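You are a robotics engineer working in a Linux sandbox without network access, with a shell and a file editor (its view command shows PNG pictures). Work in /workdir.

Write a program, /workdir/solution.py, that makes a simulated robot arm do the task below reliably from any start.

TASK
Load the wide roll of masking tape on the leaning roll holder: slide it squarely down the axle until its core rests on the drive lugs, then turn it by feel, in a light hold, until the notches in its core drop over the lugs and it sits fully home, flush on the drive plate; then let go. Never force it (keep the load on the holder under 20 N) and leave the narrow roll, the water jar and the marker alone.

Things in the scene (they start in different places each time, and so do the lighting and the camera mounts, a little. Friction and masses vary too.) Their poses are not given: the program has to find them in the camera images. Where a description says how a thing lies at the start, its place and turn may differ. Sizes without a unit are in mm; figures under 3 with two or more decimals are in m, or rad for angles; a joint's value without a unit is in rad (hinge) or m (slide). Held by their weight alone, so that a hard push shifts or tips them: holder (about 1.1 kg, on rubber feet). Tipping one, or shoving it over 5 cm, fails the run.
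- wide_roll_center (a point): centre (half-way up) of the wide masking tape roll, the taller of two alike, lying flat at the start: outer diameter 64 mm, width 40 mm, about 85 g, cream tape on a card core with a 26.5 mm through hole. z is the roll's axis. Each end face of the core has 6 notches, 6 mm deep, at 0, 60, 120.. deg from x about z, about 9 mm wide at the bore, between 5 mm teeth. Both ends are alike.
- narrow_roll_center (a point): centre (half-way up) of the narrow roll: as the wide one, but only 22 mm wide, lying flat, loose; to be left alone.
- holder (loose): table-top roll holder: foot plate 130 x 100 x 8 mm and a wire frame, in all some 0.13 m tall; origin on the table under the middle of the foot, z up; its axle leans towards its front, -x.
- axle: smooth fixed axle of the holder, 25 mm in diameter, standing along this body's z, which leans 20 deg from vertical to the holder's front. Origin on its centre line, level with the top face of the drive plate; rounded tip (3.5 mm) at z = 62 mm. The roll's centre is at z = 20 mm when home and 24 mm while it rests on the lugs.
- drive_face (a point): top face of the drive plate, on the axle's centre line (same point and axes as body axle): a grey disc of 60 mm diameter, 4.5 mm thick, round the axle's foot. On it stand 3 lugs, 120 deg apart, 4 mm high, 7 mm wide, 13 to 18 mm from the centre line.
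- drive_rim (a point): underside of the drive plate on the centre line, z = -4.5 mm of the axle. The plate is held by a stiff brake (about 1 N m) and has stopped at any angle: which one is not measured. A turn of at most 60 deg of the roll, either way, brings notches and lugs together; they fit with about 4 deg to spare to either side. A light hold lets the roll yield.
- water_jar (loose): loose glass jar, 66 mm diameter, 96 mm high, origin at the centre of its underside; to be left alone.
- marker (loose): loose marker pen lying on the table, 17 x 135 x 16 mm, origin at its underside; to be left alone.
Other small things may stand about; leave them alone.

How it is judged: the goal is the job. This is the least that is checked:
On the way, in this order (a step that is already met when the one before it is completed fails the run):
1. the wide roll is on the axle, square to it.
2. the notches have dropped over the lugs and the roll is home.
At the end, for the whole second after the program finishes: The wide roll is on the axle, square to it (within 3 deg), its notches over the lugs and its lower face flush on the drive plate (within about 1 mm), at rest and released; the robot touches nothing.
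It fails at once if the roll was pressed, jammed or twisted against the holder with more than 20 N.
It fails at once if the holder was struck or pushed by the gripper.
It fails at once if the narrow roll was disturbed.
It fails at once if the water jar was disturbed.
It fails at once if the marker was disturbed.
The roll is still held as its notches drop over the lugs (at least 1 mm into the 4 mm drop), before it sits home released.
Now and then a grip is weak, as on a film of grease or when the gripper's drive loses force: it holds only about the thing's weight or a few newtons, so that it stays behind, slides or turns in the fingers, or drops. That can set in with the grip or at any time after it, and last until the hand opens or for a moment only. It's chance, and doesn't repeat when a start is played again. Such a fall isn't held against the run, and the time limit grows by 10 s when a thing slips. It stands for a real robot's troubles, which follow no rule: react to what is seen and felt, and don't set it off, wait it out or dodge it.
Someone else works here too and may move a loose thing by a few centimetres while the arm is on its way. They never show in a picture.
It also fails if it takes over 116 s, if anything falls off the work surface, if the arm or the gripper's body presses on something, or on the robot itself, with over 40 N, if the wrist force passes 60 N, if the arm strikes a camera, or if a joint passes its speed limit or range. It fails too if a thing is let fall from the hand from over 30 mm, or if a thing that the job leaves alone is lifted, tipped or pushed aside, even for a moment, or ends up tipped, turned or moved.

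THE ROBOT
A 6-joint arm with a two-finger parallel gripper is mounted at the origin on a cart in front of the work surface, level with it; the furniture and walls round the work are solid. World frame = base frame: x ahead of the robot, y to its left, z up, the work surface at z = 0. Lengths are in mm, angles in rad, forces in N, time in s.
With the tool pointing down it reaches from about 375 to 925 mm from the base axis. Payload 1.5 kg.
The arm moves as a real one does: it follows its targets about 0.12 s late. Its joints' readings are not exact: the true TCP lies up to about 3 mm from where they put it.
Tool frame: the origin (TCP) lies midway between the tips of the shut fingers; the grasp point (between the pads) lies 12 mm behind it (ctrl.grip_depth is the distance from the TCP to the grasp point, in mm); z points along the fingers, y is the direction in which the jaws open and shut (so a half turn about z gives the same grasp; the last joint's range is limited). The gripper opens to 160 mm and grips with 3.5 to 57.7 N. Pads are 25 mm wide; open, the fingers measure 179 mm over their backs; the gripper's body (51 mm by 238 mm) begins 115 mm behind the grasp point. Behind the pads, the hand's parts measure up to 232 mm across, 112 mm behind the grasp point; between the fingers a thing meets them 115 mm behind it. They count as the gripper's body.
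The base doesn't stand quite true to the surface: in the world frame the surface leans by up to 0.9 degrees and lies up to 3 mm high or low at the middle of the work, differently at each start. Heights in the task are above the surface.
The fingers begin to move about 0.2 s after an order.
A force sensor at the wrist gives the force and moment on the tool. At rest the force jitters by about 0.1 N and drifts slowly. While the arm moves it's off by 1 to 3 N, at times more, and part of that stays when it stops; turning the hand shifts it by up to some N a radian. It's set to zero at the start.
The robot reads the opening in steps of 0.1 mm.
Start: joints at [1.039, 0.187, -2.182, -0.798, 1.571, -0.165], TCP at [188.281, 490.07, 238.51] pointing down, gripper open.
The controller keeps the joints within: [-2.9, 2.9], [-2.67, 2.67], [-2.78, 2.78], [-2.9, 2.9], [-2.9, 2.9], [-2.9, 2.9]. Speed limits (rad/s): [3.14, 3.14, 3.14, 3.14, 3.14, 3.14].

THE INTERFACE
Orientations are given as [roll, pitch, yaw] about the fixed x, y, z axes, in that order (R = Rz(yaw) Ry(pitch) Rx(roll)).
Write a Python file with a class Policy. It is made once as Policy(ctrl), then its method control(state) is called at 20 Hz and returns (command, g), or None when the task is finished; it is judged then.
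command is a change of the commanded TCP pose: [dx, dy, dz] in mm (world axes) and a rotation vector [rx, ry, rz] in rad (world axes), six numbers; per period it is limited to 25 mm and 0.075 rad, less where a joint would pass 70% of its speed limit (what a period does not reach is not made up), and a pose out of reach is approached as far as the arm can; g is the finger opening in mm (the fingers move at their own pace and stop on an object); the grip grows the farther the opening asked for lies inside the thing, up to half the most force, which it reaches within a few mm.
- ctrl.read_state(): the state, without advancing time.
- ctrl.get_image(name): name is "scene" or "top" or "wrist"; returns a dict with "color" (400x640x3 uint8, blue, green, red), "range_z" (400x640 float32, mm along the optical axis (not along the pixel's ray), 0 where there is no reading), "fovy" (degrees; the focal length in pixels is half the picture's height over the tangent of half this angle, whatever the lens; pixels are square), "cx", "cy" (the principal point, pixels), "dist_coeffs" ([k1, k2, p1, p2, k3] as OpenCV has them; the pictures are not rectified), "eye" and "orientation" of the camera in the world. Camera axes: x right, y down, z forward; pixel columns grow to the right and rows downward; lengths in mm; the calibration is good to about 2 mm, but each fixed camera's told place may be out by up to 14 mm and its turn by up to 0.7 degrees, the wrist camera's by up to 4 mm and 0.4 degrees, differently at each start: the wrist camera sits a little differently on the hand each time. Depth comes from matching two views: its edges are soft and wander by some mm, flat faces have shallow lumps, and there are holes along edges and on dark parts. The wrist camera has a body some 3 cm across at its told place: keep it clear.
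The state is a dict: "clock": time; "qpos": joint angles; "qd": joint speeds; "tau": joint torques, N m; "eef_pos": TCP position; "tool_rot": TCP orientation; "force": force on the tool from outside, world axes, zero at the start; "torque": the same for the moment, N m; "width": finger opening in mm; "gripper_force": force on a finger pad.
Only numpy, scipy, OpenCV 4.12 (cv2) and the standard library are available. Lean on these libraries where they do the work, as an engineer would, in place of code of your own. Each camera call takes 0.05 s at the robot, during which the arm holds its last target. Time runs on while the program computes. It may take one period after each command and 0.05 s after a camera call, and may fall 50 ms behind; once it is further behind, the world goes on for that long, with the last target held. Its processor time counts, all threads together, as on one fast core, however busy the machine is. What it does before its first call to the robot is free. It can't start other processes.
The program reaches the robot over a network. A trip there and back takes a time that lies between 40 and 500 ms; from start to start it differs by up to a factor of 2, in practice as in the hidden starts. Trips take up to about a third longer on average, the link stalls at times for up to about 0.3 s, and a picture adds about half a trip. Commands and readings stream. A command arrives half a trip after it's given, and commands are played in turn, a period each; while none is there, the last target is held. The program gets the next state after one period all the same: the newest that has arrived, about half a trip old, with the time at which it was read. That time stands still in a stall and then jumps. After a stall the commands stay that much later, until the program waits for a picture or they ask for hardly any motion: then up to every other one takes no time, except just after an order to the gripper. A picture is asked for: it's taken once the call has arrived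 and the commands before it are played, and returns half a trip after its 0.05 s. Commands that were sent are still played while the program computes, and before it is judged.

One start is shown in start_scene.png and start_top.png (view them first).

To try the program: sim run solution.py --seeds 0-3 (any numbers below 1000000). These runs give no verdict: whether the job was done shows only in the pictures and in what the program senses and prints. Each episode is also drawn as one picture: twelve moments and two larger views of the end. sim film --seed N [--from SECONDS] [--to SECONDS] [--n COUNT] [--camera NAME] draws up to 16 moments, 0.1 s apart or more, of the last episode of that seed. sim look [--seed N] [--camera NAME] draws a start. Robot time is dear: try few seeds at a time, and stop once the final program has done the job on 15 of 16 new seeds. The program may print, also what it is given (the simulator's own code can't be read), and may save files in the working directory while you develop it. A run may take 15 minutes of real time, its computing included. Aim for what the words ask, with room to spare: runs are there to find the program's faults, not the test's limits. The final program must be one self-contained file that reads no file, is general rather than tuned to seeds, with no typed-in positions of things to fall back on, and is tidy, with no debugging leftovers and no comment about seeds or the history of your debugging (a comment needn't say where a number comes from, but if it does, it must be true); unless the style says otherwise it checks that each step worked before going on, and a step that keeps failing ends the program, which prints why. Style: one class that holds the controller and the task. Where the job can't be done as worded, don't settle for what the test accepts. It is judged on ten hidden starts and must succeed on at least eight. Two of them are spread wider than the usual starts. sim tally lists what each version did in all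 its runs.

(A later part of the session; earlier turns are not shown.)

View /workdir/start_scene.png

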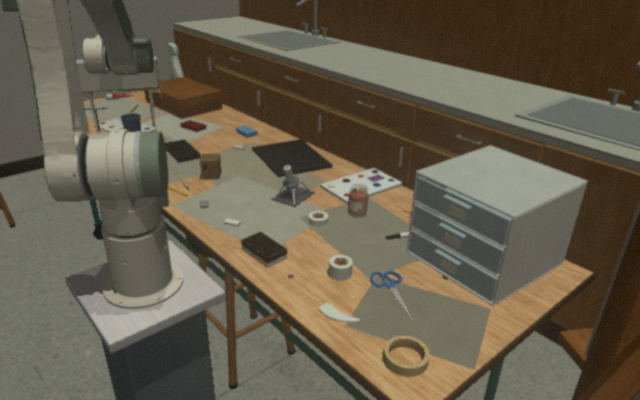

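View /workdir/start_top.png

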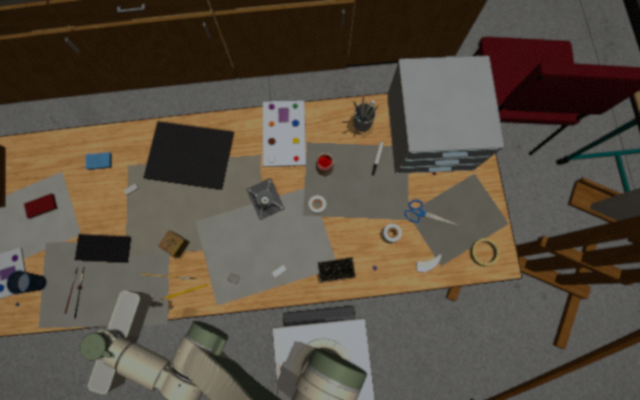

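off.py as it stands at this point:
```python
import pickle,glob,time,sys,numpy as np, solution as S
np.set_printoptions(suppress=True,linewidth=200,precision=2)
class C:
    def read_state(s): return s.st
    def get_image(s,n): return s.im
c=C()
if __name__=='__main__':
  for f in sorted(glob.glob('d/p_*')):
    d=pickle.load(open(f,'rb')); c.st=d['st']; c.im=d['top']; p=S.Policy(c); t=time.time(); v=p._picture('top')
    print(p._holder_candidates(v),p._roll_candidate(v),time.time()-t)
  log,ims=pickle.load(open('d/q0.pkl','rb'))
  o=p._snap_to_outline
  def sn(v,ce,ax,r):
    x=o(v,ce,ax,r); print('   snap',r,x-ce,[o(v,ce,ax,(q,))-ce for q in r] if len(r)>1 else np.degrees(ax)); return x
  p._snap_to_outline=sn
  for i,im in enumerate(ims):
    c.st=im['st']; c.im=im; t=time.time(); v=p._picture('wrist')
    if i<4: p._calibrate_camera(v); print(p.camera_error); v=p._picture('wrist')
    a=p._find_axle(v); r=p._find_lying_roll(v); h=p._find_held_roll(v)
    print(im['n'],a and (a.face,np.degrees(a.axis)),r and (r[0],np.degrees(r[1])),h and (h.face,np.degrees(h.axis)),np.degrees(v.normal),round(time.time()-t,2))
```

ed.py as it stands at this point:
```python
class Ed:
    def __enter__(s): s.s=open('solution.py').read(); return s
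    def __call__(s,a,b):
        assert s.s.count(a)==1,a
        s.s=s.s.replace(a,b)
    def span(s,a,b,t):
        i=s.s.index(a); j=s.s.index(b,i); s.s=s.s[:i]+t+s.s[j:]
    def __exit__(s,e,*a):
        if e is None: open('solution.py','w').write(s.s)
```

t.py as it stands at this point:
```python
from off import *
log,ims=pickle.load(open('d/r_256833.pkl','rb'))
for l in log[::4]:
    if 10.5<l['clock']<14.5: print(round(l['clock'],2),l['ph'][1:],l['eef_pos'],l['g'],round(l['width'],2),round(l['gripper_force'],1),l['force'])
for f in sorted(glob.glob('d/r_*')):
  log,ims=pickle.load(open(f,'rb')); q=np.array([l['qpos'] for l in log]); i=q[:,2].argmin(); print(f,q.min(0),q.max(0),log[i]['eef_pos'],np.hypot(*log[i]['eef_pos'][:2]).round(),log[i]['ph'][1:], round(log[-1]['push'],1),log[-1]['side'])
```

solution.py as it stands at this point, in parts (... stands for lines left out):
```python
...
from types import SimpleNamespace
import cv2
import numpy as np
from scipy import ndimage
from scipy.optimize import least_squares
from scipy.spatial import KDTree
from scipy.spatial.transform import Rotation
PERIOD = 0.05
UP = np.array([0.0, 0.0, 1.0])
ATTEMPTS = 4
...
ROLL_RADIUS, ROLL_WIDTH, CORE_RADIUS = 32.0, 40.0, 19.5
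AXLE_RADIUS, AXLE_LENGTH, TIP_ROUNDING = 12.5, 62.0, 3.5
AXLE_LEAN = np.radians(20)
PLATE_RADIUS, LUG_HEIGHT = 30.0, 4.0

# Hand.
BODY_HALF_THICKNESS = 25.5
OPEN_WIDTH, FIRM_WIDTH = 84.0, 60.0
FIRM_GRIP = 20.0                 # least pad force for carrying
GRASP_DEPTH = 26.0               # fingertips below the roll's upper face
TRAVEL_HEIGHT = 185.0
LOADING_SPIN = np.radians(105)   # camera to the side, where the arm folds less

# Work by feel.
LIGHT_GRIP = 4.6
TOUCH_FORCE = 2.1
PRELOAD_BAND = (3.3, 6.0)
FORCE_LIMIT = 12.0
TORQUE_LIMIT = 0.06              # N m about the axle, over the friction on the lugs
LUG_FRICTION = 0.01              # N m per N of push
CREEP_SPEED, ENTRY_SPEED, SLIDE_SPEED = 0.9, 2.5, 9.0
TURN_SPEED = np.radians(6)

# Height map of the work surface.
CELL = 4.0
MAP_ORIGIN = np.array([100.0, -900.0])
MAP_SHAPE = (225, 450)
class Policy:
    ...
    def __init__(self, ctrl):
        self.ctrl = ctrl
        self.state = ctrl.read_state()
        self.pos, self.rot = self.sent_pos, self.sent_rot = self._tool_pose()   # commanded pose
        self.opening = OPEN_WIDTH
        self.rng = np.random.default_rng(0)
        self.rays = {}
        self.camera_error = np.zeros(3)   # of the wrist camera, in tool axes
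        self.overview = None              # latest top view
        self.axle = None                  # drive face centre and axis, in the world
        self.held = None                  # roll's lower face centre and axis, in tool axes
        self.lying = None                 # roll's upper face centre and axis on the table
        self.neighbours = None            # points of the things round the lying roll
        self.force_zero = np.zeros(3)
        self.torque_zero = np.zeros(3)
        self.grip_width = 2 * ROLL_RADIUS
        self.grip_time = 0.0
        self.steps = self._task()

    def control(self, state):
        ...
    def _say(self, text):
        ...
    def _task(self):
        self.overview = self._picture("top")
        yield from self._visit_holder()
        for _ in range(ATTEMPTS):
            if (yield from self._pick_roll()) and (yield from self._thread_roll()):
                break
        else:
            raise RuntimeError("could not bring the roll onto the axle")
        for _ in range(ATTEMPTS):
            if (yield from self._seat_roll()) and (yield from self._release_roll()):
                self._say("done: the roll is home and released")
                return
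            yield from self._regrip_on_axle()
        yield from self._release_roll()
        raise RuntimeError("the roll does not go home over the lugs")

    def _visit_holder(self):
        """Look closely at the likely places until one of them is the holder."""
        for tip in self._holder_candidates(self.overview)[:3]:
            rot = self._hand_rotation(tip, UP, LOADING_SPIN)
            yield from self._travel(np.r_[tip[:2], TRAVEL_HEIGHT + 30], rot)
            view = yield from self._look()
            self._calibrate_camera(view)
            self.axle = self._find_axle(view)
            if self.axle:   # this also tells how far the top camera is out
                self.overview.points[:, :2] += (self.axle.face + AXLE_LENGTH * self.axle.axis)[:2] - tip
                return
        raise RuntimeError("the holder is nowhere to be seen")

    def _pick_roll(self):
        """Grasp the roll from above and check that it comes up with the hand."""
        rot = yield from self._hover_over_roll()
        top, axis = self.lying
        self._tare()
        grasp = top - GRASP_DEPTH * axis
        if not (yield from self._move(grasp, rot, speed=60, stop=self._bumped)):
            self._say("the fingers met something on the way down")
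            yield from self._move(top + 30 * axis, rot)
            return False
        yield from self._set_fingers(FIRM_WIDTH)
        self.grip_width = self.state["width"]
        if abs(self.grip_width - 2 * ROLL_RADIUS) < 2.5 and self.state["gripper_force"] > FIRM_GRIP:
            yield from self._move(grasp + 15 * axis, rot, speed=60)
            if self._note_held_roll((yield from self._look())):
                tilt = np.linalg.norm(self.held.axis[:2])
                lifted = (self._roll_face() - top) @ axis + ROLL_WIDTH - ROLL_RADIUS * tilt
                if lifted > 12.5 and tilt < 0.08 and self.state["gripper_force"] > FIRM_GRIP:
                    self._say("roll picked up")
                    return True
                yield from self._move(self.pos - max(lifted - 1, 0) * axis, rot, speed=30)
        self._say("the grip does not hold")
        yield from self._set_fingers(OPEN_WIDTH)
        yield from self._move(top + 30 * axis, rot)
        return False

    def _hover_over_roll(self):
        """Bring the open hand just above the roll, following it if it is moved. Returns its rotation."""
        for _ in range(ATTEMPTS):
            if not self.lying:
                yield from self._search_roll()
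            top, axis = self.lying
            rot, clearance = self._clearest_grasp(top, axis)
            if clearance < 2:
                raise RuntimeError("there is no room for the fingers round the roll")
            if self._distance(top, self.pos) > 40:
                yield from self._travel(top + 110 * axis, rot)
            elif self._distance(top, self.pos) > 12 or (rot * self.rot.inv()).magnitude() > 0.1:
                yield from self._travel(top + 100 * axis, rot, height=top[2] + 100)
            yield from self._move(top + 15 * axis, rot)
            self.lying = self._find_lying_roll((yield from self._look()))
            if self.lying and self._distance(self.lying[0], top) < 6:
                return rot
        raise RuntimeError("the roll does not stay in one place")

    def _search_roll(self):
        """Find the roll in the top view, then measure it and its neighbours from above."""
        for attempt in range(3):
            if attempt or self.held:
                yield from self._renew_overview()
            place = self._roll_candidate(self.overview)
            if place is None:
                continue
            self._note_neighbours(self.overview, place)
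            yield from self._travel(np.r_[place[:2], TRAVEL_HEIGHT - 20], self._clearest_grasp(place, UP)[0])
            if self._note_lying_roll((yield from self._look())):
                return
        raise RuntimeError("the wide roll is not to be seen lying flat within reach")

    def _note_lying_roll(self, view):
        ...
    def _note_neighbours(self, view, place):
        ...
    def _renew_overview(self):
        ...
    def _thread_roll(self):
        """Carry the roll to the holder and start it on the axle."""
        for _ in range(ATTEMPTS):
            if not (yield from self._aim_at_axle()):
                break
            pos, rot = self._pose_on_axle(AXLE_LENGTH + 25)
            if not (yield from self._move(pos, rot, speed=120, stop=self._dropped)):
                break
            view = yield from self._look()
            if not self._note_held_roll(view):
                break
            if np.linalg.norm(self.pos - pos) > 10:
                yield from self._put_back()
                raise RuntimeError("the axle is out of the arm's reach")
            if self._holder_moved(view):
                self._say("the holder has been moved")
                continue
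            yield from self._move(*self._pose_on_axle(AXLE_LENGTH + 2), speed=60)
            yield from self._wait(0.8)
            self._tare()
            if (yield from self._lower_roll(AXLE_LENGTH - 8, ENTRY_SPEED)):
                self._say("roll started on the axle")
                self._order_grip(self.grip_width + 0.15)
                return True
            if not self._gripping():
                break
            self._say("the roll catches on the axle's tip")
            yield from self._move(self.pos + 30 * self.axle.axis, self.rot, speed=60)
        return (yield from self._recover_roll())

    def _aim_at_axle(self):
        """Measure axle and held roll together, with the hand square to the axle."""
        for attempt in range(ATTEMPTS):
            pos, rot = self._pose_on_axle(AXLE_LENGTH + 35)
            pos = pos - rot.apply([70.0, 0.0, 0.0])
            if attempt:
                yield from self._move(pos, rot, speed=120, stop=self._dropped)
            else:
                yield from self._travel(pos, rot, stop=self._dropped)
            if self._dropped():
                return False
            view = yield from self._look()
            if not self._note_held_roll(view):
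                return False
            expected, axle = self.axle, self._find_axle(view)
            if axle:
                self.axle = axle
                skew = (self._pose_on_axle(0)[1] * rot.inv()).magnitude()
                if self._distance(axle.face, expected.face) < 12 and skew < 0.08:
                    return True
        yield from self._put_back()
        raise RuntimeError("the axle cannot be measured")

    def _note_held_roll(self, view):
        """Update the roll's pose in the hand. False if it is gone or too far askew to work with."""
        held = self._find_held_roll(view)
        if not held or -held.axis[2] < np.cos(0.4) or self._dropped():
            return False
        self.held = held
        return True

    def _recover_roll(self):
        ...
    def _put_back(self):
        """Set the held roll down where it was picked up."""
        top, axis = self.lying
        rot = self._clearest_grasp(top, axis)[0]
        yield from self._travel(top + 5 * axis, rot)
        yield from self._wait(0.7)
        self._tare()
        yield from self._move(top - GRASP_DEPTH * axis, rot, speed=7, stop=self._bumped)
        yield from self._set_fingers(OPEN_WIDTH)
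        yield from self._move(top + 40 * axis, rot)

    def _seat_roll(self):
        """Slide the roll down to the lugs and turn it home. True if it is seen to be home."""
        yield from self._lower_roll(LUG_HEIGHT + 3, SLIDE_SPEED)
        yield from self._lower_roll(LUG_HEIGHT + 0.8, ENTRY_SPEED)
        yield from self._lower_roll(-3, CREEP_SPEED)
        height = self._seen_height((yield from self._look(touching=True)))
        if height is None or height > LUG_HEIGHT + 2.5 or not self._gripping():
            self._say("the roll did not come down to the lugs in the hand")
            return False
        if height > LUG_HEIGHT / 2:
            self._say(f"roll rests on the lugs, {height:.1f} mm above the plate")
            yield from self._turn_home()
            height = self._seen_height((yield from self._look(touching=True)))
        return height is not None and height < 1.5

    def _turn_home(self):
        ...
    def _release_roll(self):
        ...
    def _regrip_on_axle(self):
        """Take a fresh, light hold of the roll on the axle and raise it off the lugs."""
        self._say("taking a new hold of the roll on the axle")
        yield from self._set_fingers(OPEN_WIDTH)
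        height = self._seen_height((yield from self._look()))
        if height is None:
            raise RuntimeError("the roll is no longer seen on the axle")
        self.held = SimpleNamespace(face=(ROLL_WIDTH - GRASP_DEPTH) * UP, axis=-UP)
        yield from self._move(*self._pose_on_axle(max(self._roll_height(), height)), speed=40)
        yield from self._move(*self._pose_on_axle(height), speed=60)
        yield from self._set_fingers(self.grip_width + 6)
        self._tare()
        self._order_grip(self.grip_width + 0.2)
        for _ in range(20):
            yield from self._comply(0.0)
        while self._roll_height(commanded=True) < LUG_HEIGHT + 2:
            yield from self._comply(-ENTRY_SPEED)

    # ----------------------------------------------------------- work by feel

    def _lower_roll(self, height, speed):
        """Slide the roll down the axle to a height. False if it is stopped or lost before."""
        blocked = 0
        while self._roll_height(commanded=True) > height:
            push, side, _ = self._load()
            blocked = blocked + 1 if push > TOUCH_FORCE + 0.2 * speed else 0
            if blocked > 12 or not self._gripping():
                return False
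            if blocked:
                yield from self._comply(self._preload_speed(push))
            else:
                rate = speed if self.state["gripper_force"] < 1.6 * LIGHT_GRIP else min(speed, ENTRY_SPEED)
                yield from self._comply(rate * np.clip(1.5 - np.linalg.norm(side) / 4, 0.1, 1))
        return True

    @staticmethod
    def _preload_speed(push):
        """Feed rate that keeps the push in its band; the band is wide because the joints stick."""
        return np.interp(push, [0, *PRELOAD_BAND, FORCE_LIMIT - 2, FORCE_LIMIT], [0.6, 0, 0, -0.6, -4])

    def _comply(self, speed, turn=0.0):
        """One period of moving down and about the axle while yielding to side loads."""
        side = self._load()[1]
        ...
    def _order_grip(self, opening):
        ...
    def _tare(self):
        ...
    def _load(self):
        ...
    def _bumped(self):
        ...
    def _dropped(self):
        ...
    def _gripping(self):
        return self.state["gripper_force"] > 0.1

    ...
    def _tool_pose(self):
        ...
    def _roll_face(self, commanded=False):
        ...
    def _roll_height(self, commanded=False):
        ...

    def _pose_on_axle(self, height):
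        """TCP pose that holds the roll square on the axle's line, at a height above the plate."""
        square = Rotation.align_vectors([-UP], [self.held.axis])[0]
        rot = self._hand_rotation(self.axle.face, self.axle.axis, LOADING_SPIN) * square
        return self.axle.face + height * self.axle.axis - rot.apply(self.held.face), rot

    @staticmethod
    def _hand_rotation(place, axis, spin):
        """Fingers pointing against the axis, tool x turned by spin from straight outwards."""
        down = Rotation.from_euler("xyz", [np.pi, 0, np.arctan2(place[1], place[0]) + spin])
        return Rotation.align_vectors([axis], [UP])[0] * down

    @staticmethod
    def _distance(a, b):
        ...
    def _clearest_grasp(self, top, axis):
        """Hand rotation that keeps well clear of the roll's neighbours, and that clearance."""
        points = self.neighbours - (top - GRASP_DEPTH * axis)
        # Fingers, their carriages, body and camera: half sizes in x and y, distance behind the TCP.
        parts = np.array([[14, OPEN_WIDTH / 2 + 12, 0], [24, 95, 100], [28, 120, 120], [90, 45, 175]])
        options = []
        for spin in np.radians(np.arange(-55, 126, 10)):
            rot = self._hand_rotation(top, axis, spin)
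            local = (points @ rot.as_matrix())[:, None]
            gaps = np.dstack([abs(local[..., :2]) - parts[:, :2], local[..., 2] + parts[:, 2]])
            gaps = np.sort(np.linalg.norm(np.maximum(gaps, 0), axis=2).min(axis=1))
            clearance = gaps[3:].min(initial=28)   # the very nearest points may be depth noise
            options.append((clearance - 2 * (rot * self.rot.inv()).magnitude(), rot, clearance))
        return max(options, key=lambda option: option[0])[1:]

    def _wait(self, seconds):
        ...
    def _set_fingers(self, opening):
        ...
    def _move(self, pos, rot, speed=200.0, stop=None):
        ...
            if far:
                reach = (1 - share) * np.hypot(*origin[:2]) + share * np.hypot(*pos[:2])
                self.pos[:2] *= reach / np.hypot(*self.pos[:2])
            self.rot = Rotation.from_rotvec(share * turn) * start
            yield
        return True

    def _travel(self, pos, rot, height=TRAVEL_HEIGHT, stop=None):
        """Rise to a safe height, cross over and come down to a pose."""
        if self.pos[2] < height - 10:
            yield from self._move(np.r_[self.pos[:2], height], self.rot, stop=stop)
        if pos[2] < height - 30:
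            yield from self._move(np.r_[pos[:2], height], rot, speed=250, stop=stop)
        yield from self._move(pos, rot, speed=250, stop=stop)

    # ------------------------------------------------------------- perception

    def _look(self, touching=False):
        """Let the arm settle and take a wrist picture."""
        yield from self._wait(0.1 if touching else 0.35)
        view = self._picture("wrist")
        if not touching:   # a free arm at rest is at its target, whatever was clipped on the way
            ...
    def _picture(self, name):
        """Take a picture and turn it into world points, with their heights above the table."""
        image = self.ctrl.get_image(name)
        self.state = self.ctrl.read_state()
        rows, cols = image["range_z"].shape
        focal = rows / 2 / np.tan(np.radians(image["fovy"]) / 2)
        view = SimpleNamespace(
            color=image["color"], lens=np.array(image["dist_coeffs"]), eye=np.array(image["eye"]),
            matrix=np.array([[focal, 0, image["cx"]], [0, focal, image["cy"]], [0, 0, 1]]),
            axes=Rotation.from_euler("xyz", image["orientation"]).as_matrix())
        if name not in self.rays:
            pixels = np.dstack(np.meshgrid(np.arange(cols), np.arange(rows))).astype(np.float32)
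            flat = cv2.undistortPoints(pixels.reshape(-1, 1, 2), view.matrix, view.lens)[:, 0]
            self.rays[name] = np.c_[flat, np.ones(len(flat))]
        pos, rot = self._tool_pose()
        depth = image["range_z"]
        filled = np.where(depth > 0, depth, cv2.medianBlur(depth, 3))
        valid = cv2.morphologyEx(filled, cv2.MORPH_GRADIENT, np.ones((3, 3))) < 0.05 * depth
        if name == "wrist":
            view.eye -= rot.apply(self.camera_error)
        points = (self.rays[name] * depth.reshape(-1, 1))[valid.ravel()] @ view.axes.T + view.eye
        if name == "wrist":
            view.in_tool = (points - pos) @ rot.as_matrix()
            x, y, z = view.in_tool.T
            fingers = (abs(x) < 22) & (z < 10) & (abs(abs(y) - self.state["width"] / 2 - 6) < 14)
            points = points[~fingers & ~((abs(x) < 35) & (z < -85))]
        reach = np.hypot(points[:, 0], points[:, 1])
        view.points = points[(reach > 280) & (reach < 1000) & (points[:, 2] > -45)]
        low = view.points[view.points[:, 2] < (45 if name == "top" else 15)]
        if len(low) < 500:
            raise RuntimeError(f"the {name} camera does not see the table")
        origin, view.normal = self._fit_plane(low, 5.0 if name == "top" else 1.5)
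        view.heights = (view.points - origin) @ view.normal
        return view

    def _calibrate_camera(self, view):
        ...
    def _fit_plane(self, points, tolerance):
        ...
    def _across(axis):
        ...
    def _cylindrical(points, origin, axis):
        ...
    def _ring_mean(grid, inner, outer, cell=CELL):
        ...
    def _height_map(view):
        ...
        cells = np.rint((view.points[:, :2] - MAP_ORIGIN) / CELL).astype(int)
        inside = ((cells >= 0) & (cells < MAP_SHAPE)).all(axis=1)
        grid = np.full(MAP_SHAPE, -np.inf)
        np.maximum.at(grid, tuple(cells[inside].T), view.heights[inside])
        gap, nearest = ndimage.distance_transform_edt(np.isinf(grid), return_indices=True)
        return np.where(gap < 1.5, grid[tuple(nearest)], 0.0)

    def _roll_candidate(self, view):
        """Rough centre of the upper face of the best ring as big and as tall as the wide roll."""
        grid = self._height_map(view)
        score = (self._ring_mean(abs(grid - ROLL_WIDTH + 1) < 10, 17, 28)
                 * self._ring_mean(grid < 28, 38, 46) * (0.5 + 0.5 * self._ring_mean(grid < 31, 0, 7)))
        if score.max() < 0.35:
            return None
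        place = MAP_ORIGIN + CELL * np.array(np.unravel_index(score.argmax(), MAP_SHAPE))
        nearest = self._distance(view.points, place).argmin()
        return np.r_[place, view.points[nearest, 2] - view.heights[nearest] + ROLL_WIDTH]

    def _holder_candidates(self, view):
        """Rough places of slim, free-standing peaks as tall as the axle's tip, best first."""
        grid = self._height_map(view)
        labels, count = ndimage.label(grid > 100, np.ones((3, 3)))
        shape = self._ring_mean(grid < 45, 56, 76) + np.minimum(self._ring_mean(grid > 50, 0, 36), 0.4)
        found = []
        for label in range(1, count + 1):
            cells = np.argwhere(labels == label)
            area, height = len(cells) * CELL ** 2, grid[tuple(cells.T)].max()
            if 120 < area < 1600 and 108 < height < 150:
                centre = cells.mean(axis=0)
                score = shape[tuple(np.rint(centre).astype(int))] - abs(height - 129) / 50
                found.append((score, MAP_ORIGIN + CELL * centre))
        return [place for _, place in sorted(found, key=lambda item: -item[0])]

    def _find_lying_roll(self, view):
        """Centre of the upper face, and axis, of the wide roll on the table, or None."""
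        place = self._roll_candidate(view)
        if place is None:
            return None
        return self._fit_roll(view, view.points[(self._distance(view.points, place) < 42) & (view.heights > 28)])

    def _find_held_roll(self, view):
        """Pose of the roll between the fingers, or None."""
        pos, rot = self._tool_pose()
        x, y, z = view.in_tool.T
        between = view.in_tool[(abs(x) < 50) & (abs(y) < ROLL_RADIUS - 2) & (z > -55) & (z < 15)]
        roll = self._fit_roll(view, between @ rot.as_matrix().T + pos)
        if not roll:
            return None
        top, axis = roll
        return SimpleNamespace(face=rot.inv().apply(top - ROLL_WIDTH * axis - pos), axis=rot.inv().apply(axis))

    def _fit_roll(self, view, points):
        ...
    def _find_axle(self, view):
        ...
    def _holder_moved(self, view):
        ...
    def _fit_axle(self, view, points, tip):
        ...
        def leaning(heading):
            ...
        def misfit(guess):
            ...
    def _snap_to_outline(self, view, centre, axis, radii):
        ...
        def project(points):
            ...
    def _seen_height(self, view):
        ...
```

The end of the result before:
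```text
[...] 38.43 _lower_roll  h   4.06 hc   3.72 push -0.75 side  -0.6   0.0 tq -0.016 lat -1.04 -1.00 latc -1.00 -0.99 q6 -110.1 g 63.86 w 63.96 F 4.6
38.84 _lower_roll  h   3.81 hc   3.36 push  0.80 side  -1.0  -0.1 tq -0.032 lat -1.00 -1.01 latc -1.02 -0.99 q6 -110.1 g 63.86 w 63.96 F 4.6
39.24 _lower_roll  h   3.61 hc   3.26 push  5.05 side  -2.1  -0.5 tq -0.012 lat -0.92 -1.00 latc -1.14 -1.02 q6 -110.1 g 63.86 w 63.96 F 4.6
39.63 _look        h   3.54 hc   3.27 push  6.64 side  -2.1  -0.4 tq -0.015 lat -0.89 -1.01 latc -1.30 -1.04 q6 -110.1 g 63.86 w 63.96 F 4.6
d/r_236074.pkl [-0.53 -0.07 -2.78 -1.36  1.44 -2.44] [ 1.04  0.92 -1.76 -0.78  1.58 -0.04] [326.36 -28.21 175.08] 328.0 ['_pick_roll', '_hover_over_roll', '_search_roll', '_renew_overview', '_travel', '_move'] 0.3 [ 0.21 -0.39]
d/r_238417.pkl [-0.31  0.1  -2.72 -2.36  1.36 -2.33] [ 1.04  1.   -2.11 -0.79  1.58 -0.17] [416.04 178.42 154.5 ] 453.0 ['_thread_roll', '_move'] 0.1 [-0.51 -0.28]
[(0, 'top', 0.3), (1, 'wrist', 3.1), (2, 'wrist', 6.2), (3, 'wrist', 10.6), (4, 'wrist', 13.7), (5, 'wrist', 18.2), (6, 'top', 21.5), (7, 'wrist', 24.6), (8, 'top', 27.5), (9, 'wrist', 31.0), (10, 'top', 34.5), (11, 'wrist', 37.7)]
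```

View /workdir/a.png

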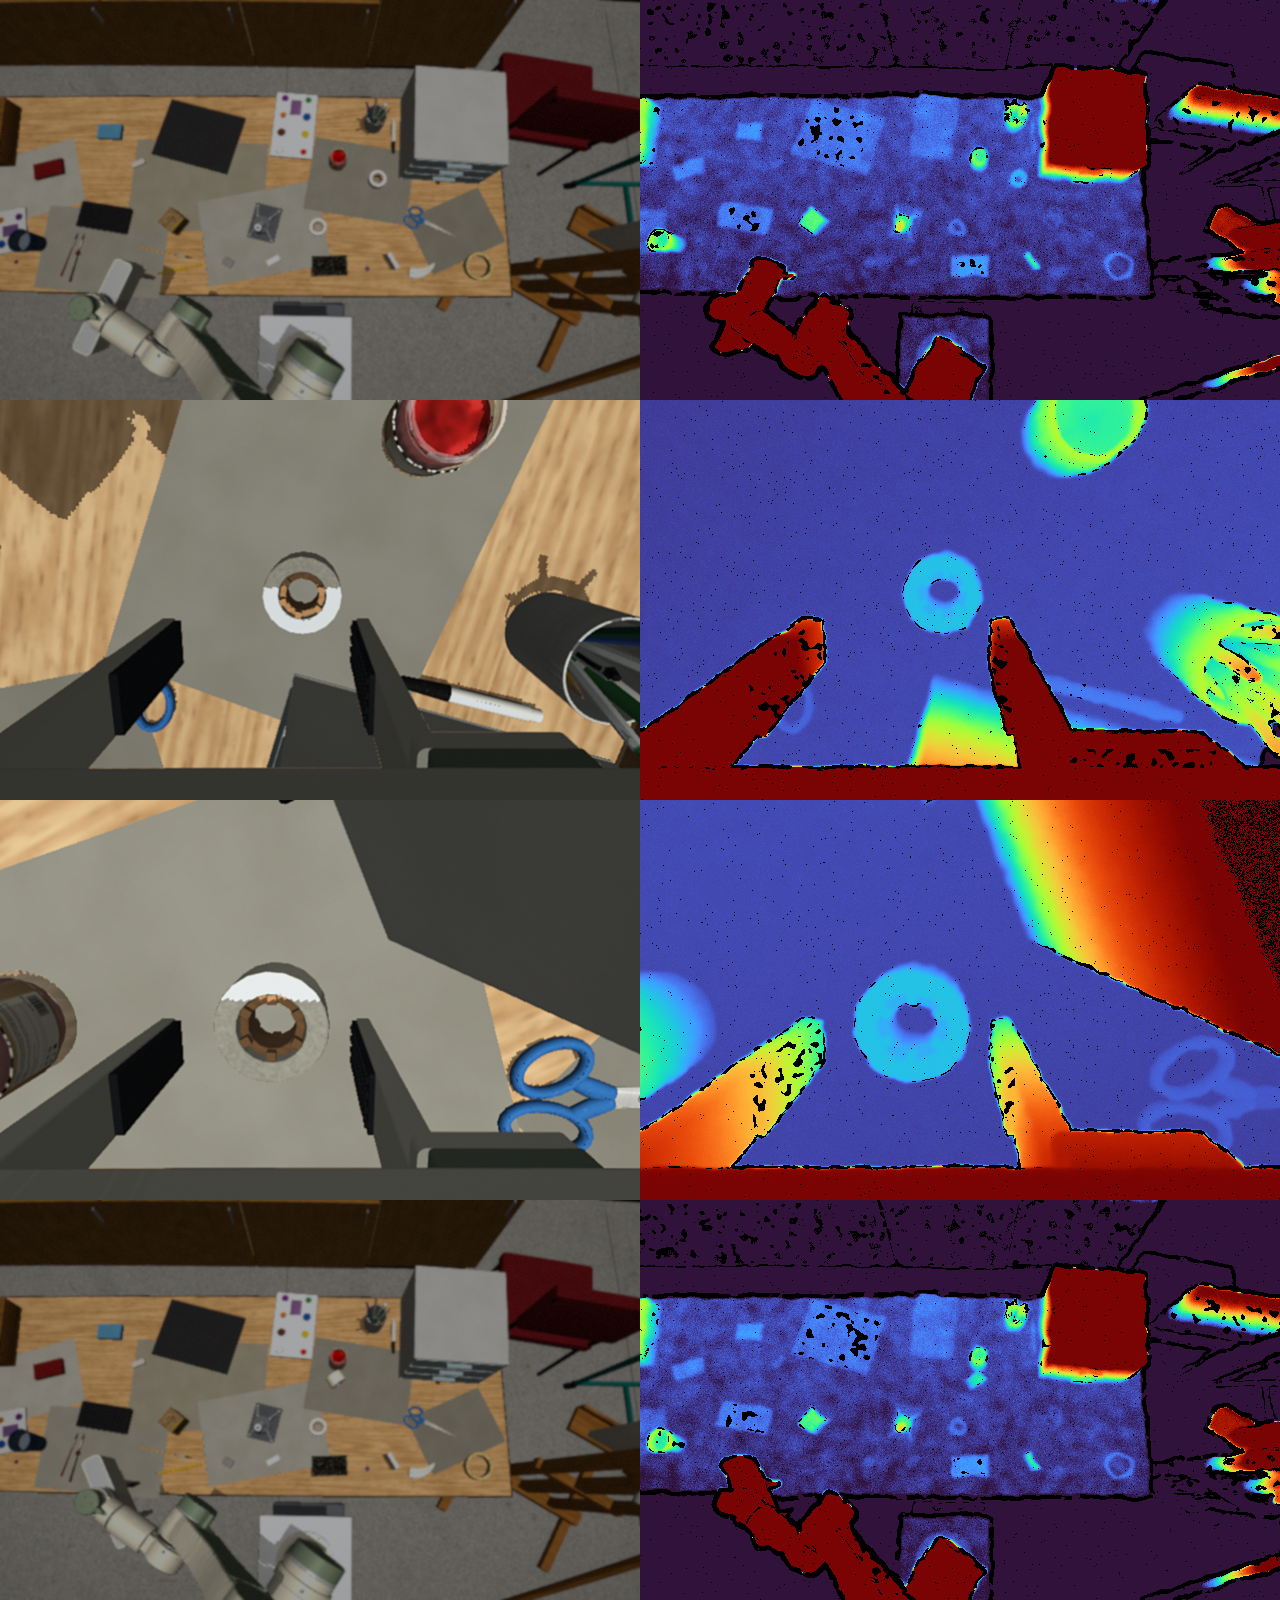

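```bash
cd /workdir; cat > t2.py <<'E'
from off import *
from scipy import ndimage
for f in sorted(glob.glob('d/r_*')):
  log,ims=pickle.load(open(f,'rb'))
  for im in [m for m in ims if m['n']=='top'][:2]+[ims[2],ims[3]]:
    c.im=im; c.st=im['st']; p=S.Policy(c); v=p._picture(im['n']); g=p._height_map(v); rm=p._ring_mean
    dip=rm(np.minimum(g,45),17,26)-rm(g,0,7)
    sc=rm(abs(g-39)<10,17,28)*rm(g<28,38,46)*np.clip(dip/10,0,1)
    i=np.unravel_index(sc.argmax(),sc.shape); a=sc.max(); sc[max(i[0]-8,0):i[0]+8,i[1]-8:i[1]+8]=0; j=np.unravel_index(sc.argmax(),sc.shape)
    print(im['n'][0],'%.2f dip %.0f 2nd %.2f'%(a,dip[i],sc.max()),np.array(j)*4+S.MAP_ORIGIN if im['n']=='top' else '',np.median(g[165:185,90:115]).round() if im['n']=='top' else '',end=' | ')
  print()
E
python3 t2.py
```

```text
t 0.90 dip 25 2nd 0.66 [324. -40.] 260.0 | t 0.53 dip 12 2nd 0.23 [304. -44.] 261.0 | w 1.00 dip 39 2nd 0.28   | w 1.00 dip 39 2nd 0.30   | 
t 0.97 dip 31 2nd 0.42 [296. -52.] 261.0 | w 1.00 dip 39 2nd 0.32   | w 1.00 dip 39 2nd 0.28   | 
t 0.94 dip 21 2nd 0.55 [324. -52.] 263.0 | w 1.00 dip 39 2nd 0.30   | w 1.00 dip 39 2nd 0.28   | 
t 0.95 dip 28 2nd 0.46 [ 336. -112.] 259.0 | w 1.00 dip 38 2nd 0.28   | w 1.00 dip 37 2nd 0.28   | 
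t 0.90 dip 32 2nd 0.44 [328. -72.] 259.0 | w 1.00 dip 39 2nd 0.37   | w 1.00 dip 39 2nd 0.28   | 
t 0.98 dip 28 2nd 0.33 [352. -56.] 260.0 | w 1.00 dip 36 2nd 0.37   | w 1.00 dip 39 2nd 0.29   | 
t 0.94 dip 27 2nd 0.40 [348. -44.] 261.0 | w 1.00 dip 39 2nd 0.29   | w 1.00 dip 35 2nd 0.28   | 
t 0.89 dip 21 2nd 0.24 [ 472. -140.] 259.0 | w 1.00 dip 36 2nd 0.29   | w 1.00 dip 36 2nd 0.32   | 
t 0.84 dip 27 2nd 0.23 [424.  28.] 259.0 | w 1.00 dip 39 2nd 0.33   | w 1.00 dip 39 2nd 0.29   | 
t 0.99 dip 27 2nd 0.25 [ 440. -228.] 262.0 | w 1.00 dip 39 2nd 0.33   | w 0.99 dip 39 2nd 0.29   | 
t 0.95 dip 24 2nd 0.50 [344. -48.] 261.0 | w 1.00 dip 37 2nd 0.28   | w 1.00 dip 36 2nd 0.29   | 
t 0.83 dip 31 2nd 0.42 [328. -52.] 260.0 | w 1.00 dip 39 2nd 0.33   | w 0.99 dip 39 2nd 0.36   | 
t 0.95 dip 30 2nd 0.24 [600. -64.] 262.0 | t 0.91 dip 24 2nd 0.26 [344.   0.] 262.0 | w 1.00 dip 39 2nd 0.32   | w 1.00 dip 37 2nd 0.28   | 
t 1.00 dip 30 2nd 0.27 [296. -28.] 262.0 | w 1.00 dip 39 2nd 0.28   | w 1.00 dip 39 2nd 0.33   |
```

```bash
cd /workdir; python3 - <<'E'
from ed import Ed
with Ed() as rep:
  rep('''LOADING_SPIN = np.radians(105)   # camera to the side, where the arm folds less
''','''SIDE_SPIN = np.radians(105)      # camera to the side, so that looking folds the arm no further
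# Boxes round fingers, carriages, body, camera and wrist: centre x and y, half sizes
# in x and y, and the distance behind the TCP at which each begins.
HAND_PARTS = np.array([[0, 0, 14, OPEN_WIDTH / 2 + 12, 0], [0, 0, 24, 95, 100], [0, 0, 28, 120, 120],
                       [69, 24, 22, 22, 172], [0, 0, 50, 50, 185]])
# Close to the base the elbow cannot fold enough to point the fingers along the
# axle. The roll is then held at a slant, which keeps the hand more upright.
WRIST_LENGTH, MIN_WRIST_REACH = 275.0, 385.0
CRAMPED_SLANT, CRAMPED_SPIN = np.radians(13), np.radians(30)
''')
  rep.s=rep.s.replace("self.axle.axis, LOADING_SPIN)","self.axle.axis, spin)").replace("LOADING_SPIN","SIDE_SPIN")
  rep('''        self.overview = None              # latest top view
''','''        self.top_error = np.zeros(3)      # of the top camera, in the world
        self.overview = None              # latest top view
        self.cramped = False
        self.grasp_axis = -UP             # the roll's axis as it is to be held, in tool axes
''')
  rep('''        yield from self._visit_holder()
''','''        yield from self._visit_holder()
        self._choose_hold()
''')
  rep.span('''            if self.axle:   # this also''','''    def _pick_roll''','''            if self.axle:
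                self.top_error[:2] = tip - (self.axle.face + AXLE_LENGTH * self.axle.axis)[:2]
                self.overview.points -= self.top_error
                return
        raise RuntimeError("the holder is nowhere to be seen")

    def _choose_hold(self):
        wrist = self.axle.face + (AXLE_LENGTH + ROLL_WIDTH + WRIST_LENGTH) * self.axle.axis
        self.cramped = np.hypot(*wrist[:2]) < MIN_WRIST_REACH
        if self.cramped:
            self._say("the holder is close to the base: the roll will be held at a slant")
            self.grasp_axis = -np.array([np.sin(CRAMPED_SLANT), 0.0, np.cos(CRAMPED_SLANT)])

''')
  rep("tilt = np.linalg.norm(self.held.axis[:2])","tilt = np.linalg.norm(self.held.axis - self.grasp_axis)")
  rep.span('''            if self._distance(top, self.pos) > 40:''','''            yield from self._move(top + 15''','''            if self._distance(top, self.pos) > 12 or (rot * self.rot.inv()).magnitude() > 0.1:
                yield from self._travel(np.r_[top[:2], TRAVEL_HEIGHT - 10], rot)
''')
  rep.span('''        for attempt in range(3):
            if attempt or self.held''','''        raise RuntimeError("the wide roll is not''','''        for attempt in range(3):
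            if attempt or self.held:
                yield from self._renew_overview()
            for place in self._roll_candidates(self.overview):
                self._note_neighbours(self.overview, place)
                rot = self._clearest_grasp(place, UP)[0]
                yield from self._travel(np.r_[place[:2], TRAVEL_HEIGHT - 10], rot)
                if self._note_lying_roll((yield from self._look())):
                    return
''')
  rep('''            pos = pos - rot.apply([70.0, 0.0, 0.0])
''','''            if self.cramped:
                rot = self._hand_rotation(self.axle.face, UP, CRAMPED_SPIN)
            pos = pos - rot.apply([45.0 if self.cramped else 70.0, 0.0, 0.0])
''')
  rep("Measure axle and held roll together, with the hand square to the axle.","Measure axle and held roll in one picture, with the roll drawn aside.")
  rep('''                skew = (self._pose_on_axle(0)[1] * rot.inv()).magnitude()
                if self._distance(axle.face, expected.face) < 12 and skew < 0.08:
''','''                if self._distance(axle.face, expected.face) < 12 and axle.axis @ expected.axis > np.cos(0.04):
''')
  rep('''        if not held or -held.axis[2] < np.cos(0.4) or self._dropped():
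            return False
''','''        if not held or self._dropped() or held.axis @ self.grasp_axis < np.cos(0.35) or held.face[2] < 7:
            return False
''')
  rep("speed=7, stop","speed=6, stop")
  rep("self._lower_roll(AXLE_LENGTH - 8, ENTRY_SPEED)","self._lower_roll(ENTERED_HEIGHT)")
  rep("CREEP_SPEED, ENTRY_SPEED, SLIDE","ENTERED_HEIGHT = AXLE_LENGTH - 8\nCREEP_SPEED, ENTRY_SPEED, SLIDE")
  rep.span('''        yield from self._lower_roll(LUG_HEIGHT + 3''','''            self._say("the roll did not''','''        yield from self._lower_roll(-3)
        height = self._seen_height((yield from self._look(touching=True)))
        if (height is None or height > LUG_HEIGHT + 2.5 or not self._gripping()
                or not -4 < self._roll_height() - height < 12):
''')
  rep("def _lower_roll(self, height, speed):","def _lower_roll(self, height):")
  rep('''            blocked = blocked + 1 if''','''            speed = self._lowering_speed()
            blocked = blocked + 1 if''')
  rep.span('''                rate = speed if''','''    @staticmethod
    def _preload''','''                yield from self._comply(speed * np.clip(1.5 - np.linalg.norm(side) / 4, 0.1, 1))
        return True

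    def _lowering_speed(self):
        """Fast only along the smooth axle and in a hold light enough to yield."""
        above_lugs = self._roll_height(commanded=True) - LUG_HEIGHT
        if above_lugs < 0.8:
            return CREEP_SPEED
        if above_lugs < 3 or self.opening == FIRM_WIDTH or self.state["gripper_force"] > 1.5 * LIGHT_GRIP:
            return ENTRY_SPEED
        return SLIDE_SPEED

''')
  rep('''["gripper_force"] > 0.1''','''["gripper_force"] > 0.3''')
  rep('''        square = Rotation.align_vectors([-UP], [self.held.axis])[0]
''','''        square = Rotation.align_vectors([-UP], [self.held.axis])[0]
        spin = CRAMPED_SPIN if self.cramped else SIDE_SPIN
''')
  rep.span('''        # Fingers, their carriages''','''            gaps = np.sort(''','''        slant = Rotation.align_vectors([-UP], [self.grasp_axis])[0]
        options = []
        for spin in np.radians(np.arange(-65, 126, 10)):
            rot = self._hand_rotation(top, axis, spin) * slant
            local = (points @ rot.as_matrix())[:, None]
            gaps = np.dstack([abs(local[..., :2] - HAND_PARTS[:, :2]) - HAND_PARTS[:, 2:4],
                              local[..., 2] + HAND_PARTS[:, 4]])
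''')
  rep.span("    def _travel","    # ------------------------------------------------------------- perception",'''    def _travel(self, pos, rot, stop=None):
        """Rise to a safe height, cross over and come down to a pose."""
        if self.pos[2] < TRAVEL_HEIGHT - 15:
            yield from self._move(np.r_[self.pos[:2], TRAVEL_HEIGHT], self.rot, stop=stop)
        if pos[2] < TRAVEL_HEIGHT - 30:
            yield from self._move(np.r_[pos[:2], TRAVEL_HEIGHT], rot, speed=250, stop=stop)
        yield from self._move(pos, rot, speed=250, stop=stop)

''')
  rep('''        if name == "wrist":
            view.eye -= rot.apply(self.camera_error)
''','''        view.eye -= rot.apply(self.camera_error) if name == "wrist" else self.top_error
''')
  rep.span("    def _roll_candidate(","    def _holder_candidates",'''    def _roll_candidates(self, view):
        """Rough upper face centres of rings as big and as tall as the wide roll, best first."""
        grid = self._height_map(view)
        hole = self._ring_mean(np.minimum(grid, ROLL_WIDTH + 5), 17, 26) - self._ring_mean(grid, 0, 7)
        score = (self._ring_mean(abs(grid - ROLL_WIDTH) < 11, 17, 28)
                 * self._ring_mean(grid < 28, 38, 46) * np.clip(hole / 18, 0, 1))
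        labels, count = ndimage.label(score > 0.5, np.ones((3, 3)))
        peaks = [ndimage.maximum_position(score, labels, label) for label in range(1, count + 1)]
        found = []
        for peak in sorted(peaks, key=lambda cell: -score[cell])[:2]:
            place = MAP_ORIGIN + CELL * np.array(peak)
            nearest = self._distance(view.points, place).argmin()
            found.append(np.r_[place, view.points[nearest, 2] - view.heights[nearest] + ROLL_WIDTH])
        return found

''')
  rep.span('''        place = self._roll_candidate(view)''','''    def _find_held_roll''','''        for place in self._roll_candidates(view):
            roll = self._fit_roll(view, view.points[(self._distance(view.points, place) < 42) & (view.heights > 28)])
            if roll:
                return roll
        return None

''')
  rep("SimpleNamespace(face=(ROLL_WIDTH - GRASP_DEPTH) * UP, axis=-UP)","SimpleNamespace(face=(GRASP_DEPTH - ROLL_WIDTH) * self.grasp_axis, axis=self.grasp_axis)")
E
(sed 's/MIN_WRIST_REACH = 275.0, 385.0/MIN_WRIST_REACH = 275.0, 420.0/' solution.py; cat devtail.py) > devf.py; sim run devf.py --seeds 10-12;  python3 t.py | grep -E "238417|236074|278837"
```

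```text
seed 10: ran (46.18 s, 0.73 s of it while the program computed)
  peaks (forces smoothed over 0.04 s; joint_speed as a share of its limit): {'wrist_N': 6.57, 'joint_speed': 0.42}
  printed:
      cam [-2.71 -2.79  0.  ]
    [  3.3 s]   axle [501.01  83.96  65.64] [-18.29   4.34] q [ 0.01  0.18 -2.26 -0.88  1.58 -2.  ]
    [  3.3 s] the holder is close to the base: the roll will be held at a slant
      grasp [ 436.   -192.     26.86] 14.7;  grasp [ 452.45 -195.58   38.34] 28.0;[ 12.8 s]   held [ 2.92 -0.4  13.47] [-12.69   0.47] w 63.62
    [ 12.8 s] roll picked up
    [ 16.5 s]   held [ 3.37 -0.22 13.07] [-12.73   0.29] w 63.62
    [ 16.5 s]   axle [504.49  88.72  65.78] [-18.33   4.21] q [-0.05  0.21 -2.52 -1.16  1.57 -0.74]
    [ 18.1 s]   held [ 2.96 -0.58 13.52] [-12.71   0.32] w 63.62
      same 3807 [0.91 0.22 0.24 0.33 0.34]
    [ 23.7 s] roll started on the axle
    [ 32.7 s]   seen 3.73 kin 3.46
    [ 32.7 s] roll rests on the lugs, 3.7 mm above the plate
    [ 41.8 s] turned 18 deg, the hand sank 3.1 mm
    [ 42.2 s]   seen 0.6 kin 0.22
    [ 44.7 s]   seen -0.13 kin 60.07
    [ 44.7 s] done: the roll is home and released
      max push 7.2 side 2.4 tq 0.139 lat [ 1.19 -1.14] d/r_278837.pkl
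seed 11: ran (44.38 s, 0.7 s of it while the program computed)
  peaks (forces smoothed over 0.04 s; joint_speed as a share of its limit): {'wrist_N': 7.14, 'joint_speed': 0.51}
  printed:
      cam [-3.34  0.97  0.  ]
    [  2.9 s]   axle [452.29 167.14  60.57] [-19.19   6.06] q [ 0.2   0.1  -2.38 -0.9   1.58 -2.02]
    [  2.9 s] the holder is close to the base: the roll will be held at a slant
      grasp [564.   -92.    27.88] 2.0;  grasp [571.06 -88.55  35.69] 28.0;[ 10.1 s]   held [ 2.81  0.1  13.14] [-13.13   0.07] w 63.73
    [ 10.1 s] roll picked up
    [ 13.6 s]   held [ 2.63  0.44 12.98] [-12.96  -0.09] w 63.73
    [ 13.6 s]   axle [450.12 168.22  60.5 ] [-19.06   6.61] q [ 0.15  0.19 -2.59 -1.22  1.57 -0.73]
    [ 15.0 s]   held [ 2.39 -0.42 13.39] [-13.02   0.09] w 63.73
      same 3855 [0.87 0.21 0.24 0.3  0.33]
    [ 20.6 s] roll started on the axle
    [ 31.0 s]   seen 3.78 kin 2.83
    [ 31.0 s] roll rests on the lugs, 3.8 mm above the plate
    [ 40.0 s] turned 16 deg, the hand sank 3.7 mm
    [ 40.5 s]   seen -0.02 kin -0.97
    [ 42.9 s]   seen -0.03 kin 58.74
    [ 42.9 s] done: the roll is home and released
      max push 8.2 side 1.7 tq 0.121 lat [ 0.29 -0.01] d/r_238417.pkl
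seed 12: ran (40.98 s, 0.78 s of it while the program computed)
  peaks (forces smoothed over 0.04 s; joint_speed as a share of its limit): {'wrist_N': 6.36, 'joint_speed': 0.5}
  printed:
      cam [ 0.64 -0.78  0.  ]
    [  3.1 s]   axle [456.59 161.58  66.71] [-19.65   3.89] q [ 0.18  0.15 -2.33 -0.91  1.58 -2.01]
    [  3.1 s] the holder is close to the base: the roll will be held at a slant
      grasp [ 624.   -248.     44.32] 3.0;  grasp [ 637.44 -246.45   44.36] 28.0;[ 11.5 s]   held [ 3.07 -0.04 13.15] [-13.38  -0.13] w 63.84
    [ 11.5 s] roll picked up
    [ 15.4 s]   held [ 3.49  0.55 12.3 ] [-13.51  -0.31] w 63.84
    [ 15.4 s]   axle [458.65 161.9   66.72] [-19.37   4.81] q [ 0.12  0.17 -2.58 -1.18  1.57 -0.74]
    [ 17.0 s]   held [ 2.84 -0.12 13.24] [-13.3   -0.18] w 63.84
      same 3945 [0.88 0.21 0.23 0.28 0.34]
    [ 22.6 s] roll started on the axle
    [ 36.9 s]   seen 0.08 kin -0.48
    [ 39.5 s]   seen -0.18 kin 59.26
    [ 39.5 s] done: the roll is home and released
      max push 7.0 side 1.3 tq 0.077 lat [0.48 0.05] d/r_236074.pkl
seed 10 drawn, picture: /workdir/pics/film_23_10.png
seed 11 drawn, picture: /workdir/pics/film_23_11.png
seed 12 drawn, picture: /workdir/pics/film_23_12.png
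3 run
d/r_236074.pkl [-0.43  0.15 -2.59 -1.73  1.26 -2.25] [ 1.04  0.97 -1.9  -0.79  1.58 -0.17] [391.18 134.97 170.42] 414.0 ['_thread_roll', '_move'] 1.3 [ 0.66 -0.23]
d/r_238417.pkl [-0.23  0.1  -2.59 -1.78  1.22 -2.26] [ 1.04  0.97 -2.19 -0.79  1.58 -0.17] [387.8  144.68 164.13] 414.0 ['_thread_roll', '_move'] 0.8 [ 0.3 -0.1]
d/r_278837.pkl [-0.63  0.18 -2.52 -1.72  1.33 -2.  ] [ 1.04  0.72 -2.11 -0.59  1.62  0.23] [440.55  69.86 168.34] 446.0 ['_thread_roll', '_move'] 0.5 [0.39 0.17]
```

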